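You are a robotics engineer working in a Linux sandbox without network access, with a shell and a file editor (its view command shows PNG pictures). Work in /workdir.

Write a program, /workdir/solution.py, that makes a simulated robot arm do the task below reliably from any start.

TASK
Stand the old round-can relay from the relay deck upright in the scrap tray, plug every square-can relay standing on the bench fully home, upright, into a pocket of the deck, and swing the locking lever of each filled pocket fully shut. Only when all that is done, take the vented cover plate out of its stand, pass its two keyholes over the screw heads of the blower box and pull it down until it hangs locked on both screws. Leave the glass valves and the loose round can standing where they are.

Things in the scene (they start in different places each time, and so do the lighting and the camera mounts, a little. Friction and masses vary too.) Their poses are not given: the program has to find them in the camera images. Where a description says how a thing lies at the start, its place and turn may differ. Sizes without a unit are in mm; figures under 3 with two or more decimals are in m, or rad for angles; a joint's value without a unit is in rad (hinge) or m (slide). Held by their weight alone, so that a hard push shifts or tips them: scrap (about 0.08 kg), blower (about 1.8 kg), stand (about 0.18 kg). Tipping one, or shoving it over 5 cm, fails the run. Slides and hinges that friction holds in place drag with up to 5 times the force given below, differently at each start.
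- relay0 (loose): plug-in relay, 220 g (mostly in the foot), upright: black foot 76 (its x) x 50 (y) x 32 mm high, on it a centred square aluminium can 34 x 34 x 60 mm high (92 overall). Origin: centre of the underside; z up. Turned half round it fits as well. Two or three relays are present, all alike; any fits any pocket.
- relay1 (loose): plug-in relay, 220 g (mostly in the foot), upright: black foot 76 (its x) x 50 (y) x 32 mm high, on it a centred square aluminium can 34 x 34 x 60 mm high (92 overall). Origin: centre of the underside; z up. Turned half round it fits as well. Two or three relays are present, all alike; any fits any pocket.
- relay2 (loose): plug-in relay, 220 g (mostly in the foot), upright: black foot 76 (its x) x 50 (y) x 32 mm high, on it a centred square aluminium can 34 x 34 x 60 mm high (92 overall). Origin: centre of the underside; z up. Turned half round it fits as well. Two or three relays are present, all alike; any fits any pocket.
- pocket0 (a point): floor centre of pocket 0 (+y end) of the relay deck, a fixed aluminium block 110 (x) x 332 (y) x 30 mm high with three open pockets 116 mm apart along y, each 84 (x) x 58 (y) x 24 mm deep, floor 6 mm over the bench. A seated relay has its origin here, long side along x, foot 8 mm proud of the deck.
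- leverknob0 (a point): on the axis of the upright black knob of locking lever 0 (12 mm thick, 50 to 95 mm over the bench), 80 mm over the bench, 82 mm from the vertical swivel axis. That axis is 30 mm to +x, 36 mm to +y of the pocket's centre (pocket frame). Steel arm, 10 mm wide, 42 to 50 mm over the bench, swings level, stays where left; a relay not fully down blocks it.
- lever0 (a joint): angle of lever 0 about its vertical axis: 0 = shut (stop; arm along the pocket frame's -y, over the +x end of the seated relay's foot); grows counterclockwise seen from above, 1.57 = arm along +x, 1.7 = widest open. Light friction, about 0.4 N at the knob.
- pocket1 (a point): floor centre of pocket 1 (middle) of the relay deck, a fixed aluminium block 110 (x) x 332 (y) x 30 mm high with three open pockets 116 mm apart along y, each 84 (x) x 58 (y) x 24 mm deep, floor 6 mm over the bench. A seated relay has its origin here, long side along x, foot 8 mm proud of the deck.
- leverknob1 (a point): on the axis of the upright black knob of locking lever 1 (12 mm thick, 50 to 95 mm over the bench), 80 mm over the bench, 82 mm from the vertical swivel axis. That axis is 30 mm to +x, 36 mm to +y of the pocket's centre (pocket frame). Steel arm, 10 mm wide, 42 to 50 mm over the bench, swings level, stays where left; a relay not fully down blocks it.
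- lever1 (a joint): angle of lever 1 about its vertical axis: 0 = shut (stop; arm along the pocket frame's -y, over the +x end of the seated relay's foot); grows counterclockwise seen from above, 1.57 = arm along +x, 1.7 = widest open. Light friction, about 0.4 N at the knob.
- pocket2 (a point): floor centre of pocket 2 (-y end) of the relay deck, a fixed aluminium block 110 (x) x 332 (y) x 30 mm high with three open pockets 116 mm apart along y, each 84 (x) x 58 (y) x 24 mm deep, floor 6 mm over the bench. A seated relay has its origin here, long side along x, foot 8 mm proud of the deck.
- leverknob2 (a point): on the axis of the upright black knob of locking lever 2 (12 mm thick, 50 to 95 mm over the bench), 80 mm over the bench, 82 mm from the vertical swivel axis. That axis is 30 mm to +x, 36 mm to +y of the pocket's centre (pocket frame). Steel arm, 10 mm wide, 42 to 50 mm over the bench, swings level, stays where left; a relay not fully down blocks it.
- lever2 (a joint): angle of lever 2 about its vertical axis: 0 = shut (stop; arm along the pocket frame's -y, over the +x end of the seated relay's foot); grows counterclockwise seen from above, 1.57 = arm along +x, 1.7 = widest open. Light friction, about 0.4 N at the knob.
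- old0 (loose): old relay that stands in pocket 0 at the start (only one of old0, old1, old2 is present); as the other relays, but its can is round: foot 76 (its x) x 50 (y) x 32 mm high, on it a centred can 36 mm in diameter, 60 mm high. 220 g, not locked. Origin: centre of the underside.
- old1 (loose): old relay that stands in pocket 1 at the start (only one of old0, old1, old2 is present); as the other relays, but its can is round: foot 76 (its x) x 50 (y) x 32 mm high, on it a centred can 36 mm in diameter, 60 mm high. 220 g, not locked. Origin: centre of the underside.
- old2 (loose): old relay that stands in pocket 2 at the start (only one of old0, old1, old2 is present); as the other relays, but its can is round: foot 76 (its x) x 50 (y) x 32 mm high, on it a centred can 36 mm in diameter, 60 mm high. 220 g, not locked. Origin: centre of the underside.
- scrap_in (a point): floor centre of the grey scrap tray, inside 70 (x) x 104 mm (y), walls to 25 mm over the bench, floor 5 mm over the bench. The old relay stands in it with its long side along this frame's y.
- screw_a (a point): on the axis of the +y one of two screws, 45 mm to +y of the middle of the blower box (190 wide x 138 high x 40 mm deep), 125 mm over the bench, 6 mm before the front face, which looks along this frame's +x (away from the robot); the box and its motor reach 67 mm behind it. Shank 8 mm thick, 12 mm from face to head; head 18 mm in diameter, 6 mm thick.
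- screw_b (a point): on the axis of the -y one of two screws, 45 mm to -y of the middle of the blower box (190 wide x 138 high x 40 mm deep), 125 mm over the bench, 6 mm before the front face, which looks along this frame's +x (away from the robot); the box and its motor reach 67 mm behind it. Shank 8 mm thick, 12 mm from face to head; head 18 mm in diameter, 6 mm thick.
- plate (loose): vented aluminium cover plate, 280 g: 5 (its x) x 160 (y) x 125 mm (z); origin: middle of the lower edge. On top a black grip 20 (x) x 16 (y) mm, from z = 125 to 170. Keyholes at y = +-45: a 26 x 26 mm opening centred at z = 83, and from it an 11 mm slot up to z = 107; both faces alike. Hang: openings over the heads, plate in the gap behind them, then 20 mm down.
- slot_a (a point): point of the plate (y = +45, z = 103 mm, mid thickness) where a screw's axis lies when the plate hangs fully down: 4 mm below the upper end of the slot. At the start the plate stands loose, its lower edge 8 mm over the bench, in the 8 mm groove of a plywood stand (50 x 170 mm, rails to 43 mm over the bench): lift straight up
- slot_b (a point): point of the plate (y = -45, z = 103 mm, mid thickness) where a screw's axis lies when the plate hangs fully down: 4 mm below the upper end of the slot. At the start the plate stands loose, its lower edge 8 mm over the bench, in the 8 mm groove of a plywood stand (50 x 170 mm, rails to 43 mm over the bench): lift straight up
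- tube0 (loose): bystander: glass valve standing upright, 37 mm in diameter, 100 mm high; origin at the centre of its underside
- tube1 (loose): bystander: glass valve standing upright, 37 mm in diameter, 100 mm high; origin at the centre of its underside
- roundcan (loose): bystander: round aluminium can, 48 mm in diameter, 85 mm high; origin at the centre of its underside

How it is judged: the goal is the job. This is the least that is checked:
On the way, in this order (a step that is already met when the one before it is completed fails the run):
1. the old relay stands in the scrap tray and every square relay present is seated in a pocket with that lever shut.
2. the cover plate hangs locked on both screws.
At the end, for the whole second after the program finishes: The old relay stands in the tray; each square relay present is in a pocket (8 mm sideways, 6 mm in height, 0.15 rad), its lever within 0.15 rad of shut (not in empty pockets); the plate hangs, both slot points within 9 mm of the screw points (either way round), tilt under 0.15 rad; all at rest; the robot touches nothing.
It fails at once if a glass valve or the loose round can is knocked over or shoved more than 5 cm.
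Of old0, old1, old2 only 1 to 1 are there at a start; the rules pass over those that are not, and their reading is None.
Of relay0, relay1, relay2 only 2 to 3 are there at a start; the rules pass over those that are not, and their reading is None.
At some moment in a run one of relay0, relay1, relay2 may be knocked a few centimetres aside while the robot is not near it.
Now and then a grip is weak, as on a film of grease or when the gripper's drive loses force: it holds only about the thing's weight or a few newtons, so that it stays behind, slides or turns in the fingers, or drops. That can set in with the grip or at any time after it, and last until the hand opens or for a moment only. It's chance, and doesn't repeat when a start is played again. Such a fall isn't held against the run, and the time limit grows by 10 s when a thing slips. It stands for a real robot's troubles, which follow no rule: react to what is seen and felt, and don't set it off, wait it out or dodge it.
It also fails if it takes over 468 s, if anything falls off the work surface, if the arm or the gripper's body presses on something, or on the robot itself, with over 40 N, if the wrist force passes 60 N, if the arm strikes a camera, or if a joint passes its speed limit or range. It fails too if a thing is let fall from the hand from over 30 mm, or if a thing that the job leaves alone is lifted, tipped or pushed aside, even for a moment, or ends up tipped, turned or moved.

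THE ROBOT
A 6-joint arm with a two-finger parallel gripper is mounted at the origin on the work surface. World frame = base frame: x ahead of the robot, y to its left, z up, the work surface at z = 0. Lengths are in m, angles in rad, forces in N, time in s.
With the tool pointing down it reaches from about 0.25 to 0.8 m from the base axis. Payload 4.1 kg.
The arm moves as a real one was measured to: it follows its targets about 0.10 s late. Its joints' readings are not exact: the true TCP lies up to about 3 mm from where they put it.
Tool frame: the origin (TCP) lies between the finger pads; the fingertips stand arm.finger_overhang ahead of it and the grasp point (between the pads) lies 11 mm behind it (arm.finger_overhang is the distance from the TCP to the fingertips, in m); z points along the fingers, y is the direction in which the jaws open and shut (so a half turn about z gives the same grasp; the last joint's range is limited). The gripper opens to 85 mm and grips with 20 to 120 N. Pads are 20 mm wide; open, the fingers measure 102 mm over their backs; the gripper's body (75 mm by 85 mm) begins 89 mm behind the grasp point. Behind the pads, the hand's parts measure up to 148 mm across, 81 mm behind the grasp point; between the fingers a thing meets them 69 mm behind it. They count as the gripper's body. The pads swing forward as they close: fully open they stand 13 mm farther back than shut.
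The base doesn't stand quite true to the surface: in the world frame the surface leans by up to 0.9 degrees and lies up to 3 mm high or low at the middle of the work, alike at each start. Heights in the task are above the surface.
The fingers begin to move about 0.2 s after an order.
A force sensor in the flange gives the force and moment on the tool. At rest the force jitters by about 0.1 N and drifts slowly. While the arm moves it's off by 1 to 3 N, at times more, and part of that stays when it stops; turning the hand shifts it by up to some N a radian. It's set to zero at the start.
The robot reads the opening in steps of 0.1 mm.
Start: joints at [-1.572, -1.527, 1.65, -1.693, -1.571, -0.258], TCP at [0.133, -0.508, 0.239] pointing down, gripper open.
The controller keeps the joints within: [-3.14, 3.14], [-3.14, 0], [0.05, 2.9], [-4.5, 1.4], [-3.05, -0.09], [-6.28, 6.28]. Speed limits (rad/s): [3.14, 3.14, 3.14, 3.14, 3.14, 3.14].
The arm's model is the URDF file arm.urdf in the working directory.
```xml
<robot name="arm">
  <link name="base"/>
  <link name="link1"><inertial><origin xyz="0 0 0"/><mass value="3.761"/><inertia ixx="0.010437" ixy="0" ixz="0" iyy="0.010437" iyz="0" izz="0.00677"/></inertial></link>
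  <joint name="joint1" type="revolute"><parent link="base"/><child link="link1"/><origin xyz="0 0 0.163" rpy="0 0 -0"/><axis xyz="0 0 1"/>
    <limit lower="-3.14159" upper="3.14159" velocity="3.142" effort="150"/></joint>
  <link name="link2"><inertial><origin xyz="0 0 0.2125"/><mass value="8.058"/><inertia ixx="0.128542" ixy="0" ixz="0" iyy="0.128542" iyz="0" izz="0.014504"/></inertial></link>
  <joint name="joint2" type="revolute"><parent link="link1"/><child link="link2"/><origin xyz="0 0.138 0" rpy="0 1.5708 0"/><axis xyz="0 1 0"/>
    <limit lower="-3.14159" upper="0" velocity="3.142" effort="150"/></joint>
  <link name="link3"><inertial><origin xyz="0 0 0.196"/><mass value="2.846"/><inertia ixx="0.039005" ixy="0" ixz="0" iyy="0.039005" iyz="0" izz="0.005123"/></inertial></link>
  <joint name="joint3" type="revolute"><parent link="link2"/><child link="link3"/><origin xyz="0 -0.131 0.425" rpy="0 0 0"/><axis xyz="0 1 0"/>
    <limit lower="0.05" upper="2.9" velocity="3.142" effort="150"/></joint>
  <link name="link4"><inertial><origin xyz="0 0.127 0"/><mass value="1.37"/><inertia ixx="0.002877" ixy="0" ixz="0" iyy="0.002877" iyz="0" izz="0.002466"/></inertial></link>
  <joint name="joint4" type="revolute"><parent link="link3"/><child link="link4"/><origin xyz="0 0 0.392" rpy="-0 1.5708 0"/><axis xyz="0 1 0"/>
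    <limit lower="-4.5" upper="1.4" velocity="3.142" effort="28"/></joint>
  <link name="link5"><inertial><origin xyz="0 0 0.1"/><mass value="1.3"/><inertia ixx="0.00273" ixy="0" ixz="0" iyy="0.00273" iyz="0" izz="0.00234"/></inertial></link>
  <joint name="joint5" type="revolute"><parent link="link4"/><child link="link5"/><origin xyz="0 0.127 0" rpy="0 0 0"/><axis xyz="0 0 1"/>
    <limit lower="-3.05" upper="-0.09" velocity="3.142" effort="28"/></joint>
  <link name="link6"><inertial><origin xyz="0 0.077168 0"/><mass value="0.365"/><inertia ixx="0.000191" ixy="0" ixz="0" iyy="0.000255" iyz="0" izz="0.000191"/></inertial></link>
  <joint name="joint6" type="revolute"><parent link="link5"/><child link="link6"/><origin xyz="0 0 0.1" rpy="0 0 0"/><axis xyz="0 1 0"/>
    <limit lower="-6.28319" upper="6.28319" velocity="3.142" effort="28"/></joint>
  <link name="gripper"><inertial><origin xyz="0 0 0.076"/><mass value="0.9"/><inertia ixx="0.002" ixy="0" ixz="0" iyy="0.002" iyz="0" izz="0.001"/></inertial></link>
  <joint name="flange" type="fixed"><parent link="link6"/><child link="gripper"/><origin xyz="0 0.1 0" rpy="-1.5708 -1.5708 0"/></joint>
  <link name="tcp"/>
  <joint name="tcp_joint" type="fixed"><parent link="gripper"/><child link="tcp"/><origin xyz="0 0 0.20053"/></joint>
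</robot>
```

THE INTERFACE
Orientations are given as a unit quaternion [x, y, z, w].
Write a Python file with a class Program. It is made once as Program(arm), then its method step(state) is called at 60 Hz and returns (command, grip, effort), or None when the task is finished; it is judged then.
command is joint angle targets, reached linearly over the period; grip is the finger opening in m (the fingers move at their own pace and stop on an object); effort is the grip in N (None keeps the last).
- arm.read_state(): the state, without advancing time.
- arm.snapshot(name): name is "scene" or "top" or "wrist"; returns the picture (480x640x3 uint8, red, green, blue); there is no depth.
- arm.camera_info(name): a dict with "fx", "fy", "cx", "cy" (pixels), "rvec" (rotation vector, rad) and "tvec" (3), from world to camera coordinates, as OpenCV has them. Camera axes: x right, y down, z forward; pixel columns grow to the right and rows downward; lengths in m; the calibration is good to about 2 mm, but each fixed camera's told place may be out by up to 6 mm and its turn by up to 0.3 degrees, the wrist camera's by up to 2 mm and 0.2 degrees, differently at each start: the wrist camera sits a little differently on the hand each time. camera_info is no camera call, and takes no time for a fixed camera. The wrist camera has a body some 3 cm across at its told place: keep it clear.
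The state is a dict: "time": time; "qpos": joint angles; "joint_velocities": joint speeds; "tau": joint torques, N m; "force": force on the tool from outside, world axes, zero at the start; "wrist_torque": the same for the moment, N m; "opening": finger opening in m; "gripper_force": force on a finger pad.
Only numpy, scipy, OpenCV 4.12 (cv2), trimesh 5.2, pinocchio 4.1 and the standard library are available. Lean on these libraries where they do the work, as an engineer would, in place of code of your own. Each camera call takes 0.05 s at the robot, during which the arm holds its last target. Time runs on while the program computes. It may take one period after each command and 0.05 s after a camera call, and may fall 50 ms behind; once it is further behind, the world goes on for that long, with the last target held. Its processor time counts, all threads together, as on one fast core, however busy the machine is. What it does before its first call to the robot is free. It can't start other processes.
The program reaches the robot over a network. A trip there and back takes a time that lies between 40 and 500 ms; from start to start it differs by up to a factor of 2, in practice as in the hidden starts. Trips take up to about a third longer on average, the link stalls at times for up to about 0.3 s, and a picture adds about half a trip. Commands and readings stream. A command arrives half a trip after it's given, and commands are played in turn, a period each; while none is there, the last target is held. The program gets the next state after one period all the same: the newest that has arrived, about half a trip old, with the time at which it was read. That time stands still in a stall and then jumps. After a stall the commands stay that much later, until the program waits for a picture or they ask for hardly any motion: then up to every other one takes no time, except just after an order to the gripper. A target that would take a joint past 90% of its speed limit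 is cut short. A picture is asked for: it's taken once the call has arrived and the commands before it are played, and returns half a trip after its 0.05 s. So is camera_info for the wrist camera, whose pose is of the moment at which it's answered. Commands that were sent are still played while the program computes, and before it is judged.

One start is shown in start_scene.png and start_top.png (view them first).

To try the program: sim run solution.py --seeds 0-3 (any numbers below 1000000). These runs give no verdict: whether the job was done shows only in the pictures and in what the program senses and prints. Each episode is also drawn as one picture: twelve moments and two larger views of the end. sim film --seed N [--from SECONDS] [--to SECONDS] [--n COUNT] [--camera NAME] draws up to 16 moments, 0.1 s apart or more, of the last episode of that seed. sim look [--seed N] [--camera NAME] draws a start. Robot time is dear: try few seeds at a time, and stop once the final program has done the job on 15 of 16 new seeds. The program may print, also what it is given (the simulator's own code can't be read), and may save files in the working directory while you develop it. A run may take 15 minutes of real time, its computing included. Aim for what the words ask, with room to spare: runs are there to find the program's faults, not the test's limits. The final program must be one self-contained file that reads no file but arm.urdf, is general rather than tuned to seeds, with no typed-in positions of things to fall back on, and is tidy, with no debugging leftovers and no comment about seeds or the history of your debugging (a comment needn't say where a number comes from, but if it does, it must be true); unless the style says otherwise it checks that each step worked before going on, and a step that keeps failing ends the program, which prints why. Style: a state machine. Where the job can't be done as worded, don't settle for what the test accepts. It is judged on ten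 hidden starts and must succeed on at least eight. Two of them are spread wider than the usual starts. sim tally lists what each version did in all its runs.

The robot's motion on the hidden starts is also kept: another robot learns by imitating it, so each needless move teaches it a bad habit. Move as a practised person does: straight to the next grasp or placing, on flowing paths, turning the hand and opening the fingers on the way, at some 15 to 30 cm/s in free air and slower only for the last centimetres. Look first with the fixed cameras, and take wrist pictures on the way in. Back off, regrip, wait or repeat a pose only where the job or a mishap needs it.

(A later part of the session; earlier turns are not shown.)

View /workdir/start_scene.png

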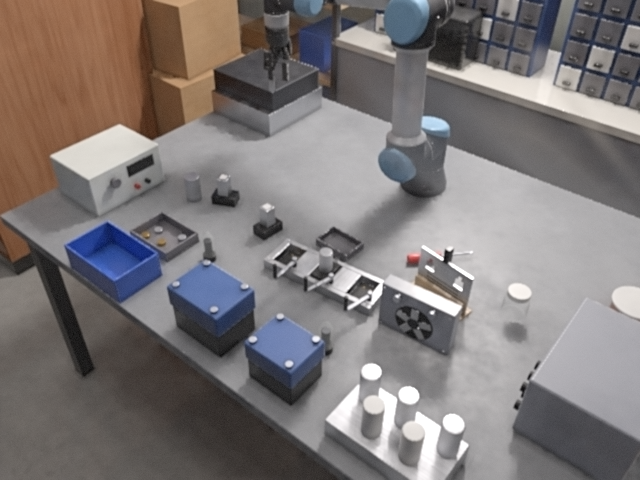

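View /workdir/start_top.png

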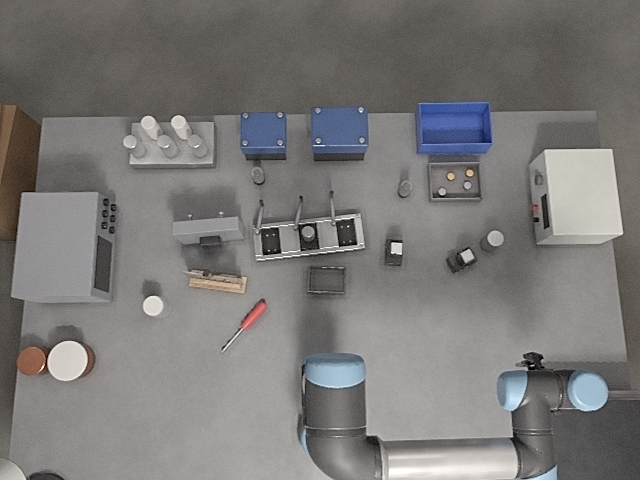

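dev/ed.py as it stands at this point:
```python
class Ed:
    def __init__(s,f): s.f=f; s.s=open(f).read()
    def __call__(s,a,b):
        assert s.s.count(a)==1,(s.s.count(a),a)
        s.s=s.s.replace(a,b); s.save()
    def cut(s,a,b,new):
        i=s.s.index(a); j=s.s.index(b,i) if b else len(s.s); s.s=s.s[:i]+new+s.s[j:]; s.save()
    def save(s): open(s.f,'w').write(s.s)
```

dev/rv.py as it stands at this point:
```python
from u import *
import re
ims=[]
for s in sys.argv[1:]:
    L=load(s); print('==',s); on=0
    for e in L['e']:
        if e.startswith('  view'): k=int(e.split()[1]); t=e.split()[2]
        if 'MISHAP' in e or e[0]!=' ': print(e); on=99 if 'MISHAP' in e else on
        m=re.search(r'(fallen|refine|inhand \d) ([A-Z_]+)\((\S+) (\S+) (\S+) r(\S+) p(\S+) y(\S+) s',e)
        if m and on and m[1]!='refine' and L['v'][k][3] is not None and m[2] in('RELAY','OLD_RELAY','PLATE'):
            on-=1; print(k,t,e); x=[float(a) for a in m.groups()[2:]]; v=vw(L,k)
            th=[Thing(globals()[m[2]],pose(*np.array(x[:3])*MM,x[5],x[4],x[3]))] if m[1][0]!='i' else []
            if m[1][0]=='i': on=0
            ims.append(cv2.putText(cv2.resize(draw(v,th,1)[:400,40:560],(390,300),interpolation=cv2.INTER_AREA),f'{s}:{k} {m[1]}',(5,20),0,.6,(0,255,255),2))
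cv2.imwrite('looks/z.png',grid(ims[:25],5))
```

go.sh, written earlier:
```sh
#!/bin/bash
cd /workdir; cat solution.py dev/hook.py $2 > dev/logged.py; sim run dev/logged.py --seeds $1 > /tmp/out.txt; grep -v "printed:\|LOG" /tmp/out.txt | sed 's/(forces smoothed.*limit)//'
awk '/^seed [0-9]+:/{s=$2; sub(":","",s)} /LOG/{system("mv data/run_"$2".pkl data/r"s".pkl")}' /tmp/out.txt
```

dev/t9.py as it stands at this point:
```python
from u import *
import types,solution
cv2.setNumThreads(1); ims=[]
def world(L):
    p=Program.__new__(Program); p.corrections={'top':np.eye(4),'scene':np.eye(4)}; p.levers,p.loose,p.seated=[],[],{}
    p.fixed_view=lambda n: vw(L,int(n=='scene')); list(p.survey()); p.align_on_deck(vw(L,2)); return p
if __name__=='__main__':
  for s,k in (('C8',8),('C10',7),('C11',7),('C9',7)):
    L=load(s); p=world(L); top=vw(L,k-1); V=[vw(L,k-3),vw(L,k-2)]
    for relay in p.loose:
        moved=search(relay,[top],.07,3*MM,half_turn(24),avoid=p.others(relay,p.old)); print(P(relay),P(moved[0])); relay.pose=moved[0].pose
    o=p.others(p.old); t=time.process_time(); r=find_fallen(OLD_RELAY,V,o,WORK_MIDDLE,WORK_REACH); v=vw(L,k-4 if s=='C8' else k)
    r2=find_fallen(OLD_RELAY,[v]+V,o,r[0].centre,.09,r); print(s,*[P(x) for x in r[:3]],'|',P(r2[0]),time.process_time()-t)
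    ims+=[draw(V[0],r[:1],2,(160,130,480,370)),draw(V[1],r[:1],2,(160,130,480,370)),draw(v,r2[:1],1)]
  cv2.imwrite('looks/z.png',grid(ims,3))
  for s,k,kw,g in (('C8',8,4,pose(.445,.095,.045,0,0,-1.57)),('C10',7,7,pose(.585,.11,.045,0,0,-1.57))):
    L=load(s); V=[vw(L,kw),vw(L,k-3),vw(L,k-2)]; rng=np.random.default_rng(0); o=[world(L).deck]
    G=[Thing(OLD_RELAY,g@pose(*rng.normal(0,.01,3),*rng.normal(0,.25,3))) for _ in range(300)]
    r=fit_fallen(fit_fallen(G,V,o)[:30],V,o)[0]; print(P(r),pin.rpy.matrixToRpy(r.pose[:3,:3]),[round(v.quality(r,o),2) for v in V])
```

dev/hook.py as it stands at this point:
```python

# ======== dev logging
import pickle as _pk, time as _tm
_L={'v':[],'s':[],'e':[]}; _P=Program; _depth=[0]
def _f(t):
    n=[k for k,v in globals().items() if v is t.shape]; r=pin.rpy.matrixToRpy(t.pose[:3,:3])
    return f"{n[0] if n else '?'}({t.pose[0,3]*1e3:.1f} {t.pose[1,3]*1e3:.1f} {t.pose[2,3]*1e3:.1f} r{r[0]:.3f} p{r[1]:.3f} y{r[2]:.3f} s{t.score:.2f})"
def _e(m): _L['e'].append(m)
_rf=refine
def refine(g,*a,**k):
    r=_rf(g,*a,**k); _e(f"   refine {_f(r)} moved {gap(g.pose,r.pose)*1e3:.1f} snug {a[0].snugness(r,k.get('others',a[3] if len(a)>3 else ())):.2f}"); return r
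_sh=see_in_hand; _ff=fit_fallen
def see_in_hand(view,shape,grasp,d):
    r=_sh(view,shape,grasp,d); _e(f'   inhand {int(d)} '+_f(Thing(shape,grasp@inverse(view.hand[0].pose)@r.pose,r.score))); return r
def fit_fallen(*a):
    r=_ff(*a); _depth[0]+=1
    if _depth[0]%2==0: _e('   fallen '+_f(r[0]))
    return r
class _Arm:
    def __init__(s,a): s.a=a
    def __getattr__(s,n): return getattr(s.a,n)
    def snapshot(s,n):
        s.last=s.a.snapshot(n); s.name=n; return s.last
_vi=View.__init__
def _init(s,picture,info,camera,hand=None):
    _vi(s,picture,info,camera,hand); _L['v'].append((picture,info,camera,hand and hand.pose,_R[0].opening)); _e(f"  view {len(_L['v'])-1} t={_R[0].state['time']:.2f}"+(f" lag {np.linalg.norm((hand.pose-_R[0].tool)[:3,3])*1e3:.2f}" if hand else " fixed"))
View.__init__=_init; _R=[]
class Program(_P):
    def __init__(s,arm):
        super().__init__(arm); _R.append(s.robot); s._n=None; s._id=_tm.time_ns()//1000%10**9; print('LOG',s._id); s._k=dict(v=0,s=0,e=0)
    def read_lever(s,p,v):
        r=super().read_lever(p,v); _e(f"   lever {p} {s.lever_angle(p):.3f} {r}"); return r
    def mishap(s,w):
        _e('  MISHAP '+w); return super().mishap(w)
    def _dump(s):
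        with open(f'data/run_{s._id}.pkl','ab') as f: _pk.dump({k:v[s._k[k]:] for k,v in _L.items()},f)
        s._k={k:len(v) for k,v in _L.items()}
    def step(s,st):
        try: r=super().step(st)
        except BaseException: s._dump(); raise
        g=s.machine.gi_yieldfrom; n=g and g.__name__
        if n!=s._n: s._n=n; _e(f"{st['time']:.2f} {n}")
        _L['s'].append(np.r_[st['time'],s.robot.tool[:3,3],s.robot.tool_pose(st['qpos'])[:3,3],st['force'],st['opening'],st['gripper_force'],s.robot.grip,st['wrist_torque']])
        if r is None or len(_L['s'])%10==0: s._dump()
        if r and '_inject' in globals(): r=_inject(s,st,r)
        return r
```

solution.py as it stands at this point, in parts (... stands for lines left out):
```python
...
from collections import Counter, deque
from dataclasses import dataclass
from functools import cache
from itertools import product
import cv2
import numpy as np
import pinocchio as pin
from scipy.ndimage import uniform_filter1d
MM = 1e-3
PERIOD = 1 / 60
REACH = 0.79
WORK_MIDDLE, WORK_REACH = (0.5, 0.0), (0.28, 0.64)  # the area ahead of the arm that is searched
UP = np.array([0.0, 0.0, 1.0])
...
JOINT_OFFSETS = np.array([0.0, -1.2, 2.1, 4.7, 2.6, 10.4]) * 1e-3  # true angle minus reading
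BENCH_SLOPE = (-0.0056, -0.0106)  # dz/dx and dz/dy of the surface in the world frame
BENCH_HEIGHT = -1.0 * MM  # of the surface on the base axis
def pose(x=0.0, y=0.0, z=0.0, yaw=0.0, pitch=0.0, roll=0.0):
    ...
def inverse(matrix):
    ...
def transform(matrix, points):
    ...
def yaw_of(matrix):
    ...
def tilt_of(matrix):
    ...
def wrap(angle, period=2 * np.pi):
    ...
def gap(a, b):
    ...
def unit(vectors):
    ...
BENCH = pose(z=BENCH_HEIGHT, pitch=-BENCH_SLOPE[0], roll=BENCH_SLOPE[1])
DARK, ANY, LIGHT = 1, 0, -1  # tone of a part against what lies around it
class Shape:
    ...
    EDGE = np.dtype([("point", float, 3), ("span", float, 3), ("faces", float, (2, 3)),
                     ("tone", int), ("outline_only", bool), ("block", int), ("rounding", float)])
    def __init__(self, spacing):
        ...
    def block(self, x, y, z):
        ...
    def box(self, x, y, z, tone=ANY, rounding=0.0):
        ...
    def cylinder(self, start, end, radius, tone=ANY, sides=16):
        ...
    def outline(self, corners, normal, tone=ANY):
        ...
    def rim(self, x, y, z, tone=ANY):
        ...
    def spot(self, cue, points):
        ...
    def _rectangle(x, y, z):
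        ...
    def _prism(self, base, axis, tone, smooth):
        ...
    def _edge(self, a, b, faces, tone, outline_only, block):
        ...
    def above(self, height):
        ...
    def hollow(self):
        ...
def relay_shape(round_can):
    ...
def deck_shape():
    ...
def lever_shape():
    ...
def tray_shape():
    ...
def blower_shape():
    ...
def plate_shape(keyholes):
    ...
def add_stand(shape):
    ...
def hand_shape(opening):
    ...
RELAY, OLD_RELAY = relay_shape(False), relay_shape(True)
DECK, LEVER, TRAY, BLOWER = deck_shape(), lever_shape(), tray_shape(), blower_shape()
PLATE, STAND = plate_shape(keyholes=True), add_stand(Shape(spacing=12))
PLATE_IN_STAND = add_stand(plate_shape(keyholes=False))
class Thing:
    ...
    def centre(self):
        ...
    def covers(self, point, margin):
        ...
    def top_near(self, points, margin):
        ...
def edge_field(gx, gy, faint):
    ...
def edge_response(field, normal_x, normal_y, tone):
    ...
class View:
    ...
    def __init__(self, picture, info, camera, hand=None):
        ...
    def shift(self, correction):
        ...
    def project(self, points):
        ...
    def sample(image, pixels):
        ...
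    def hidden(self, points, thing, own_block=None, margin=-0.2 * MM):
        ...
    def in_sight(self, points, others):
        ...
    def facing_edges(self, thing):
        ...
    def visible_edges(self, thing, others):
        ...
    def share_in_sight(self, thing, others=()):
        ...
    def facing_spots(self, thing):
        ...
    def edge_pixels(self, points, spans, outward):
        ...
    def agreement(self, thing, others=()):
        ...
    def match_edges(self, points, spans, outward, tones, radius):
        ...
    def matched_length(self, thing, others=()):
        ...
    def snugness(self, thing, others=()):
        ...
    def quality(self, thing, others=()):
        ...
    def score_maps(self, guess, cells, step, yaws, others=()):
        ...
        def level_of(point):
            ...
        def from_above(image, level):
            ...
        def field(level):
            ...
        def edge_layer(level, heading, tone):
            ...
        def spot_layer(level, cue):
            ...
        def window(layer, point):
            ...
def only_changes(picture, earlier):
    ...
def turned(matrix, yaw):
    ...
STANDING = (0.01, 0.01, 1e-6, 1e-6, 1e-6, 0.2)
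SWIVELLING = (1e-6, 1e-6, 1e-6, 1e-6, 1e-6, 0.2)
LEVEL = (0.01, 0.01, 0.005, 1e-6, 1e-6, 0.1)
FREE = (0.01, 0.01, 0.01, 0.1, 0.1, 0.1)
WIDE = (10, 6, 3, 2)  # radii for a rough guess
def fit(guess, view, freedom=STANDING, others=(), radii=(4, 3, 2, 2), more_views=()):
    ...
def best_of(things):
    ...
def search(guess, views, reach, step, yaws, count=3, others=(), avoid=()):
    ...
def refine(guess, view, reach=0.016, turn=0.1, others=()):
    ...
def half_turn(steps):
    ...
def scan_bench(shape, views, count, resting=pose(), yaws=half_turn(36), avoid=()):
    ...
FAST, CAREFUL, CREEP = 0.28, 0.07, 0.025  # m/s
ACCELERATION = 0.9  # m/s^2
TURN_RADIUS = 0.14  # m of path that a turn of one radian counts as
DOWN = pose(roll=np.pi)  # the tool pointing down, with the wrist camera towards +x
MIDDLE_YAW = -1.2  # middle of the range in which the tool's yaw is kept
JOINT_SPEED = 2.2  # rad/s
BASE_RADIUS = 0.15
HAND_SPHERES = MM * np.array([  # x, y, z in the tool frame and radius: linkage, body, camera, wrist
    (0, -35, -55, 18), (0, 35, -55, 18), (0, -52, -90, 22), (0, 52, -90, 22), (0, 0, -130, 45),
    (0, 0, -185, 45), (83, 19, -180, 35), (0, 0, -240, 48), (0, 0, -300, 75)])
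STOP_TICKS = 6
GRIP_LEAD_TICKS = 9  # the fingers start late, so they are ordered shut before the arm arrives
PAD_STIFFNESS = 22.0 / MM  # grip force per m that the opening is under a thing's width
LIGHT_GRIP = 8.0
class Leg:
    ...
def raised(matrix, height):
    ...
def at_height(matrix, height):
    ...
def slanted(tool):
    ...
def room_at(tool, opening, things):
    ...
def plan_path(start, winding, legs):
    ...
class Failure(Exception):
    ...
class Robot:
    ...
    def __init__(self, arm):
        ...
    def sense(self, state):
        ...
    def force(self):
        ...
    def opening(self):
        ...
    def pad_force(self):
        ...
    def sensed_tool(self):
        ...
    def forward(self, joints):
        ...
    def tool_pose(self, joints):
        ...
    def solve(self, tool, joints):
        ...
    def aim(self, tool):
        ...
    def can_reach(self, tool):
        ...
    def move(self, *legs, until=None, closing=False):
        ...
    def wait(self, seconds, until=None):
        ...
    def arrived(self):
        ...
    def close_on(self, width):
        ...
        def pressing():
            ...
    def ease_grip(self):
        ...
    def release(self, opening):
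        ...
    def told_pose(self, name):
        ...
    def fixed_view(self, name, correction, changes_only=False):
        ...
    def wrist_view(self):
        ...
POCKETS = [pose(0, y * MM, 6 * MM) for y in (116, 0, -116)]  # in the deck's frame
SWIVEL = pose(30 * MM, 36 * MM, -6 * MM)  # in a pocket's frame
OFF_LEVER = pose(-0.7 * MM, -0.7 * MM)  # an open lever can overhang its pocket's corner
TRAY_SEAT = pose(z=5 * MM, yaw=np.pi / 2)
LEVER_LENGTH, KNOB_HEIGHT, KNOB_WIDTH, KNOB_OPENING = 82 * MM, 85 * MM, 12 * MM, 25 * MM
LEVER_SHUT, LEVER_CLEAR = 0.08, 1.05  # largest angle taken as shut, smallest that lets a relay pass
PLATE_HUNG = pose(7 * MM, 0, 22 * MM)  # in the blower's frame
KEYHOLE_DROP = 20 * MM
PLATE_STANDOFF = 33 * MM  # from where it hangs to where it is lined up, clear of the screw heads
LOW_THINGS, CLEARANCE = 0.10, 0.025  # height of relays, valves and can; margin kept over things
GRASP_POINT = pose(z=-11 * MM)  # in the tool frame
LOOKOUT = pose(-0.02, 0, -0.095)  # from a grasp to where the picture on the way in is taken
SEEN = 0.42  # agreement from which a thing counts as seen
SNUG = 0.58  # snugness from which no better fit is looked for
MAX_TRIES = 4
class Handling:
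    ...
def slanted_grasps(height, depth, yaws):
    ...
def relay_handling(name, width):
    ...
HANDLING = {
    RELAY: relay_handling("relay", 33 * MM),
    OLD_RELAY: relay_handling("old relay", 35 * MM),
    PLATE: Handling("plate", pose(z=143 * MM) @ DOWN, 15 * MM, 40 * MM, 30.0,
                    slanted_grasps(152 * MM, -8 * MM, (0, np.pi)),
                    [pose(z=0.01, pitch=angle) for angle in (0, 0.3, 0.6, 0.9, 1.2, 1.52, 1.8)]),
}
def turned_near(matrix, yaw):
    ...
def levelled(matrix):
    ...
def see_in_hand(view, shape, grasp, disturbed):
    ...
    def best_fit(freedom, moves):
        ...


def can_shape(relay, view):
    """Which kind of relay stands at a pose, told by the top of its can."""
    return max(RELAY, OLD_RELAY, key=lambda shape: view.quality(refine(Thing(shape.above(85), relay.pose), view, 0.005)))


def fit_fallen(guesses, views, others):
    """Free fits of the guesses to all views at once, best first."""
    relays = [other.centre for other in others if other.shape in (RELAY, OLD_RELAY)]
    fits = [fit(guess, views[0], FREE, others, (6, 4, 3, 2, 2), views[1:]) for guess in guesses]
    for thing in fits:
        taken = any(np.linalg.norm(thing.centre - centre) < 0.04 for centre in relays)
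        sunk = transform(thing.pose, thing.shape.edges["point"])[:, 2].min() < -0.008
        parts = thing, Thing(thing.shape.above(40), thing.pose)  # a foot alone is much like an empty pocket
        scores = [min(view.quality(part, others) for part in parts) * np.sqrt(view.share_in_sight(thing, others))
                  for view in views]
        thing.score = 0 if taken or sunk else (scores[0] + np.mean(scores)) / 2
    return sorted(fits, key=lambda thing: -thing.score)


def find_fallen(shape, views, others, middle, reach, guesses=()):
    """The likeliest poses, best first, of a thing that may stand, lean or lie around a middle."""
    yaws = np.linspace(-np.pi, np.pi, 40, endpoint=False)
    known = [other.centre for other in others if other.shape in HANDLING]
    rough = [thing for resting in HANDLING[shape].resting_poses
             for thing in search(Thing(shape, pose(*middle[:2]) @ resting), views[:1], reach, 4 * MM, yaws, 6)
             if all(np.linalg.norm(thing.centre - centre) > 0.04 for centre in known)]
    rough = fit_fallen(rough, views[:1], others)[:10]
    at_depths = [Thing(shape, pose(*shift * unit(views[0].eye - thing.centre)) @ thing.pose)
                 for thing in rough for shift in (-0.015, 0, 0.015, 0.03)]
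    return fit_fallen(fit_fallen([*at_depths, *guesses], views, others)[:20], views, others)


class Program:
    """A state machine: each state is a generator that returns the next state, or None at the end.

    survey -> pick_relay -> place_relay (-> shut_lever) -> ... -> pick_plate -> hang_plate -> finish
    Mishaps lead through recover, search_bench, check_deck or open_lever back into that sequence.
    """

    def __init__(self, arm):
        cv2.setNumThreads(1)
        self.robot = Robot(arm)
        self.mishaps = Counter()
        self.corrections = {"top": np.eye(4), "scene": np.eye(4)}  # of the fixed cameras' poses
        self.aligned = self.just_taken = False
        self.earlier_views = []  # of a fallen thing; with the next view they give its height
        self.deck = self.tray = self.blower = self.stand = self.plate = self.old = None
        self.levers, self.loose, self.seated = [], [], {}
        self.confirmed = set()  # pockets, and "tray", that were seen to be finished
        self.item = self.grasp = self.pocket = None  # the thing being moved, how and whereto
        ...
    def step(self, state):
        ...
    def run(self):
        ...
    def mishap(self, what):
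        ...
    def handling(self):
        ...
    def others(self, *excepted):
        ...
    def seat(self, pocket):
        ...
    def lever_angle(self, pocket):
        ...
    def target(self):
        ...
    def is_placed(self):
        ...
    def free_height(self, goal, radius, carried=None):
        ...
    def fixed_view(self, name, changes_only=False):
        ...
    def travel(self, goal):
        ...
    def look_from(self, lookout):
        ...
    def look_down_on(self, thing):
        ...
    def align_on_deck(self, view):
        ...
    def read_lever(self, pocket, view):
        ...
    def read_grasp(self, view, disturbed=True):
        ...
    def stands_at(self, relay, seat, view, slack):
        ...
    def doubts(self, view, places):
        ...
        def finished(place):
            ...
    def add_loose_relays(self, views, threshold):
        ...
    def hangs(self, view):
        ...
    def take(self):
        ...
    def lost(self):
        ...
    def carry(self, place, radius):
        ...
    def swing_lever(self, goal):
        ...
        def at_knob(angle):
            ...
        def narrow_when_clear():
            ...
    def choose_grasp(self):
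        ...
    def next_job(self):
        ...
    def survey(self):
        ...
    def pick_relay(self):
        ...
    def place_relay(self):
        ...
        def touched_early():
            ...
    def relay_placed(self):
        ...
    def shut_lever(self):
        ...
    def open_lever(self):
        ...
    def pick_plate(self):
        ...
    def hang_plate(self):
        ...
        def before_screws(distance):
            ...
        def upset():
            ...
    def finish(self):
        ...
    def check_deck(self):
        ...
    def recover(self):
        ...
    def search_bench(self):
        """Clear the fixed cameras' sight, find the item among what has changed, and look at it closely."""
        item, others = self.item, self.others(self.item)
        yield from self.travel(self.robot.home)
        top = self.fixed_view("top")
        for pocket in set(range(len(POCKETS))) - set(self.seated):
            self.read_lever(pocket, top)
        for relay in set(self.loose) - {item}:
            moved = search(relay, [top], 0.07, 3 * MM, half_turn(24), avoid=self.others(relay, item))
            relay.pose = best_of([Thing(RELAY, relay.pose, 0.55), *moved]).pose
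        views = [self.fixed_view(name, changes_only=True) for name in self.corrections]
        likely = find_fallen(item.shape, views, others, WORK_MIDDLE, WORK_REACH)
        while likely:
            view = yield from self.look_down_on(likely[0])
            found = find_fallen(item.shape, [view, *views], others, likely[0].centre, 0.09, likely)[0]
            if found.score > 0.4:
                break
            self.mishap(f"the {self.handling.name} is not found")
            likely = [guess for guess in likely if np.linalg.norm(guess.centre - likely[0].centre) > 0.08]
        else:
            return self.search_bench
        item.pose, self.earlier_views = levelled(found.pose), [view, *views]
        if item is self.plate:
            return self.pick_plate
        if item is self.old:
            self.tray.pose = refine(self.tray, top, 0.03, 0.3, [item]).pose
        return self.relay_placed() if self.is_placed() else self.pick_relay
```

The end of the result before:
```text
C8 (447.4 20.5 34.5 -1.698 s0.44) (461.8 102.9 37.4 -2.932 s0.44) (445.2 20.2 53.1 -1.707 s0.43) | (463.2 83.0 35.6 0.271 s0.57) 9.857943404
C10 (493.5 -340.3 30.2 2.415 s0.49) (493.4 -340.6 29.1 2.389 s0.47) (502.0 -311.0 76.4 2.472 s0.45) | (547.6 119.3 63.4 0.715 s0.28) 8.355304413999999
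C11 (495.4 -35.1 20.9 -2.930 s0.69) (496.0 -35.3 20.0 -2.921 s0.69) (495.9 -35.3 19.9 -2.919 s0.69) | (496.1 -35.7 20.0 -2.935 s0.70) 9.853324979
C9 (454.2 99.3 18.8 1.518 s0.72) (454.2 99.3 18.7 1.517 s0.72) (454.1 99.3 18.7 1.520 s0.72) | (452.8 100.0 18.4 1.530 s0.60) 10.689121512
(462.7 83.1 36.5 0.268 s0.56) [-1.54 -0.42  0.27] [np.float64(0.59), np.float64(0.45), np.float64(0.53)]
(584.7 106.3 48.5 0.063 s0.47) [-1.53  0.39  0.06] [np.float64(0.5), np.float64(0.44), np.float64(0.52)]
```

```bash
cd /workdir; python3 - <<'E'
import sys; sys.path.insert(0,'dev')
from ed import Ed
R=Ed('solution.py')
R.cut("def fit_fallen(","class Program",'''def fit_fallen(guesses, views, others):
    """Free fits of the guesses to all views at once, best first, without doubles or other relays."""
    relays = [other for other in others if other.shape in (RELAY, OLD_RELAY)]
    fits = [fit(guess, views[0], FREE, others, (6, 4, 3, 2), views[1:]) for guess in guesses]
    for thing in fits:
        parts = thing, Thing(thing.shape.above(40), thing.pose)  # a foot alone is much like an empty pocket
        scores = [min(view.quality(part, others) for part in parts) * np.sqrt(view.share_in_sight(thing, others))
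                  for view in views]
        thing.score = (scores[0] + 2 * np.mean(scores)) / 3
    kept = []
    for thing in sorted(fits, key=lambda thing: -thing.score):
        axis = transform(thing.pose, [(0, 0, 0.016), (0, 0, 0.05)])
        taken = any(relay.covers(point, 0) for relay in relays for point in axis)
        sunk = transform(thing.pose, thing.shape.edges["point"])[:, 2].min() < -0.008
        double = any(np.abs(thing.pose - other.pose).max() < 0.05 and gap(thing.pose, other.pose) < 0.003
                     for other in kept)
        if not (taken or sunk or double):
            kept.append(thing)
    return kept


def find_fallen(shape, views, others, middle, reach, guesses=()):
    """The likeliest poses, best first, of a thing that may stand, lean or lie around a middle."""
    yaws = np.linspace(-np.pi, np.pi, 36, endpoint=False)
    rough = [thing for resting in HANDLING[shape].resting_poses
             for thing in search(Thing(shape, pose(*middle[:2]) @ resting), views[:1], reach, 4 * MM, yaws, 6,
                                 avoid=[other for other in others if other.shape in HANDLING])]
    likely = fit_fallen([*rough, *guesses], views, others)[:20]
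    random = np.random.default_rng(0)
    for _ in range(2):
        if likely and likely[0].score < 0.55:
            jolted = [Thing(shape, thing.pose @ pose(*random.normal(0, 0.008, 3), *random.normal(0, 0.25, 3)))
                      for thing in likely[:8] * 8]
            likely = fit_fallen(likely + jolted, views, others)[:20]
    if not likely:
        raise Failure(f"the {HANDLING[shape].name} is nowhere to be seen")
    return likely


''')
R("if found.score > 0.4:","if found.score > SEEN:")
T=Ed('dev/t9.py'); T.cut("  for s,k,kw,g in",None,""); T("r2=find_fallen(OLD_RELAY,[v]+V,o,r[0].centre","r2=find_fallen(OLD_RELAY,[v]+V,o,r[0].centre")
H=Ed('dev/hook.py')
H("_ff=fit_fallen","_ff=find_fallen");H("def fit_fallen(*a):","def find_fallen(*a):");H("_depth[0]%2==0","1")
E
OMP_NUM_THREADS=1 python3 dev/t9.py | grep -v "^([^)]*) ([^)]*)$";  dev/go.sh 12-15 dev/inj.py;  python3 dev/rv.py 12 13 14 15 | grep -v "^[0-9.]* [a-z_]*$"
```

View /workdir/looks/z.png

```text
C8 (469.8 89.8 37.5 -2.909 s0.45) (462.7 105.2 35.4 -2.943 s0.40) (462.1 98.2 44.8 -3.042 s0.39) | (463.3 83.0 35.7 -2.871 s0.56) 17.461141594
C10 (566.1 115.4 28.2 -0.116 s0.41) (572.2 125.5 20.7 0.396 s0.40) (564.3 137.6 34.4 -1.989 s0.38) | (589.0 108.9 44.8 0.031 s0.41) 17.599782331
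C11 (495.7 -35.1 20.9 -2.933 s0.68) (499.7 -35.7 21.6 -2.268 s0.55) (500.1 -37.1 21.7 1.180 s0.55) | (496.1 -35.7 20.0 -2.934 s0.69) 7.7083563380000015
C9 (454.1 99.6 20.2 1.535 s0.69) (454.6 121.7 24.0 -1.588 s0.61) (454.3 122.8 24.0 1.599 s0.60) | (452.8 100.0 18.4 1.530 s0.61) 8.076149725
seed 12: ran (261.97 s, 151.84 s of it while the program computed)
  peaks : {'wrist_N': 5.02, 'joint_speed': 0.63}
    10.7 s: the old relay slipped out of the fingers.
    52.2 s: the relay slipped out of the fingers.
    57.4 s: the lever's stop was not felt.
    63.9 s: the relay is not where it was.
    98.4 s: the relay is not where it was.
    118.7 s: the relay is not found.
    149.9 s: the relay is not found.
    196.6 s: the relay is not where it was.
    216.8 s: the relay is not found.
    247.7 s: the relay is not found.
    Stopped in search_bench: the relay is not found, 4 times.
seed 13: ran (48.5 s, 16.8 s of it while the program computed)
  peaks : {'wrist_N': 4.46, 'joint_speed': 0.56}
    10.0 s: the old relay slipped out of the fingers.
    23.7 s: the relay slipped out of the fingers.
    Stopped in pick_relay: there is no room to grip the relay as it lies.
seed 14: ran (73.36 s, 43.95 s of it while the program computed)
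  peaks : {'wrist_N': 5.05, 'joint_speed': 0.59}
    10.3 s: the old relay slipped out of the fingers.
    29.7 s: the old relay is not found.
    Stopped in pick_relay: there is no room to grip the old relay as it lies.
seed 15: ran (236.75 s, 85.37 s of it while the program computed)
  peaks : {'wrist_N': 23.79, 'joint_speed': 0.68}
    10.6 s: the old relay slipped out of the fingers.
    52.0 s: the relay slipped out of the fingers.
    85.0 s: the lever's stop was not felt.
    97.1 s: the relay slipped out of the fingers.
    134.9 s: the lever's stop was not felt.
    143.7 s: the relay slipped out of the fingers.
    178.2 s: the relay slipped out of the fingers.
    Done.
seed 12 drawn, picture: /workdir/pics/film_50_12.png
seed 13 drawn, picture: /workdir/pics/film_50_13.png
seed 14 drawn, picture: /workdir/pics/film_50_14.png
seed 15 drawn, picture: /workdir/pics/film_50_15.png
4 run
== 12
  MISHAP the old relay slipped out of the fingers
7 t=23.81    fallen OLD_RELAY(430.6 -345.6 -2.4 r-0.015 p0.013 y2.530 s0.51)
9 t=43.53    inhand 0 OLD_RELAY(1.7 1.2 -4.5 r0.000 p-0.000 y0.000 s0.58)
  MISHAP the relay slipped out of the fingers
  MISHAP the lever's stop was not felt
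  MISHAP the relay is not where it was
20 t=82.62    fallen RELAY(575.6 19.4 49.8 r-1.522 p0.019 y0.097 s0.44)
  MISHAP the relay is not where it was
26 t=118.74    fallen RELAY(565.0 18.4 48.4 r-0.912 p1.514 y0.584 s0.40)
  MISHAP the relay is not found
30 t=149.87    fallen RELAY(520.3 36.7 38.0 r1.499 p1.441 y1.485 s0.39)
  MISHAP the relay is not found
34 t=181.94    fallen RELAY(577.2 19.4 46.0 r-1.524 p-0.143 y0.088 s0.46)
  MISHAP the relay is not where it was
40 t=216.84    fallen RELAY(519.1 34.0 46.0 r2.642 p1.370 y2.668 s0.37)
  MISHAP the relay is not found
44 t=247.73    fallen RELAY(577.3 18.1 46.3 r-1.437 p-0.137 y0.077 s0.41)
  MISHAP the relay is not found
246.93 None
== 13
  MISHAP the old relay slipped out of the fingers
4 t=16.12    inhand 0 OLD_RELAY(-0.1 2.9 -2.7 r-0.000 p-0.000 y-0.010 s0.60)
  MISHAP the relay slipped out of the fingers
10 t=41.77    fallen RELAY(428.2 -94.8 44.9 r-3.124 p1.264 y0.082 s0.55)
41.17 None
== 14
  MISHAP the old relay slipped out of the fingers
7 t=29.74    fallen OLD_RELAY(485.6 158.8 46.5 r-2.262 p1.369 y-2.149 s0.37)
  MISHAP the old relay is not found
11 t=59.74    fallen OLD_RELAY(486.4 170.3 43.6 r2.678 p1.512 y2.744 s0.45)
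59.14 None
== 15
  MISHAP the old relay slipped out of the fingers
7 t=27.69    fallen OLD_RELAY(578.2 -35.4 28.9 r-1.151 p0.040 y2.945 s0.55)
9 t=43.97    inhand 0 OLD_RELAY(-3.5 1.2 1.6 r0.000 p-0.000 y0.027 s0.63)
  MISHAP the relay slipped out of the fingers
15 t=66.71    fallen RELAY(475.5 -84.9 -0.8 r-0.009 p0.067 y2.996 s0.55)
17 t=78.25    inhand 1 RELAY(-3.1 0.7 1.8 r0.026 p0.042 y-0.033 s0.58)
  MISHAP the lever's stop was not felt
  MISHAP the relay slipped out of the fingers
26 t=116.73    fallen RELAY(609.6 -119.9 55.3 r-1.577 p0.007 y0.585 s0.62)
28 t=128.93    inhand 0 RELAY(-0.2 0.6 -1.8 r0.000 p0.029 y-0.009 s0.70)
  MISHAP the lever's stop was not felt
  MISHAP the relay slipped out of the fingers
35 t=161.67    fallen RELAY(559.8 -253.9 -0.4 r0.026 p0.001 y-0.287 s0.53)
  MISHAP the relay slipped out of the fingers
41 t=196.25    fallen RELAY(560.7 -254.1 -0.4 r0.025 p0.002 y-0.296 s0.54)
43 t=216.00    inhand 0 RELAY(1.3 -3.8 0.2 r-0.000 p0.000 y-0.008 s0.57)
234.30 None
```

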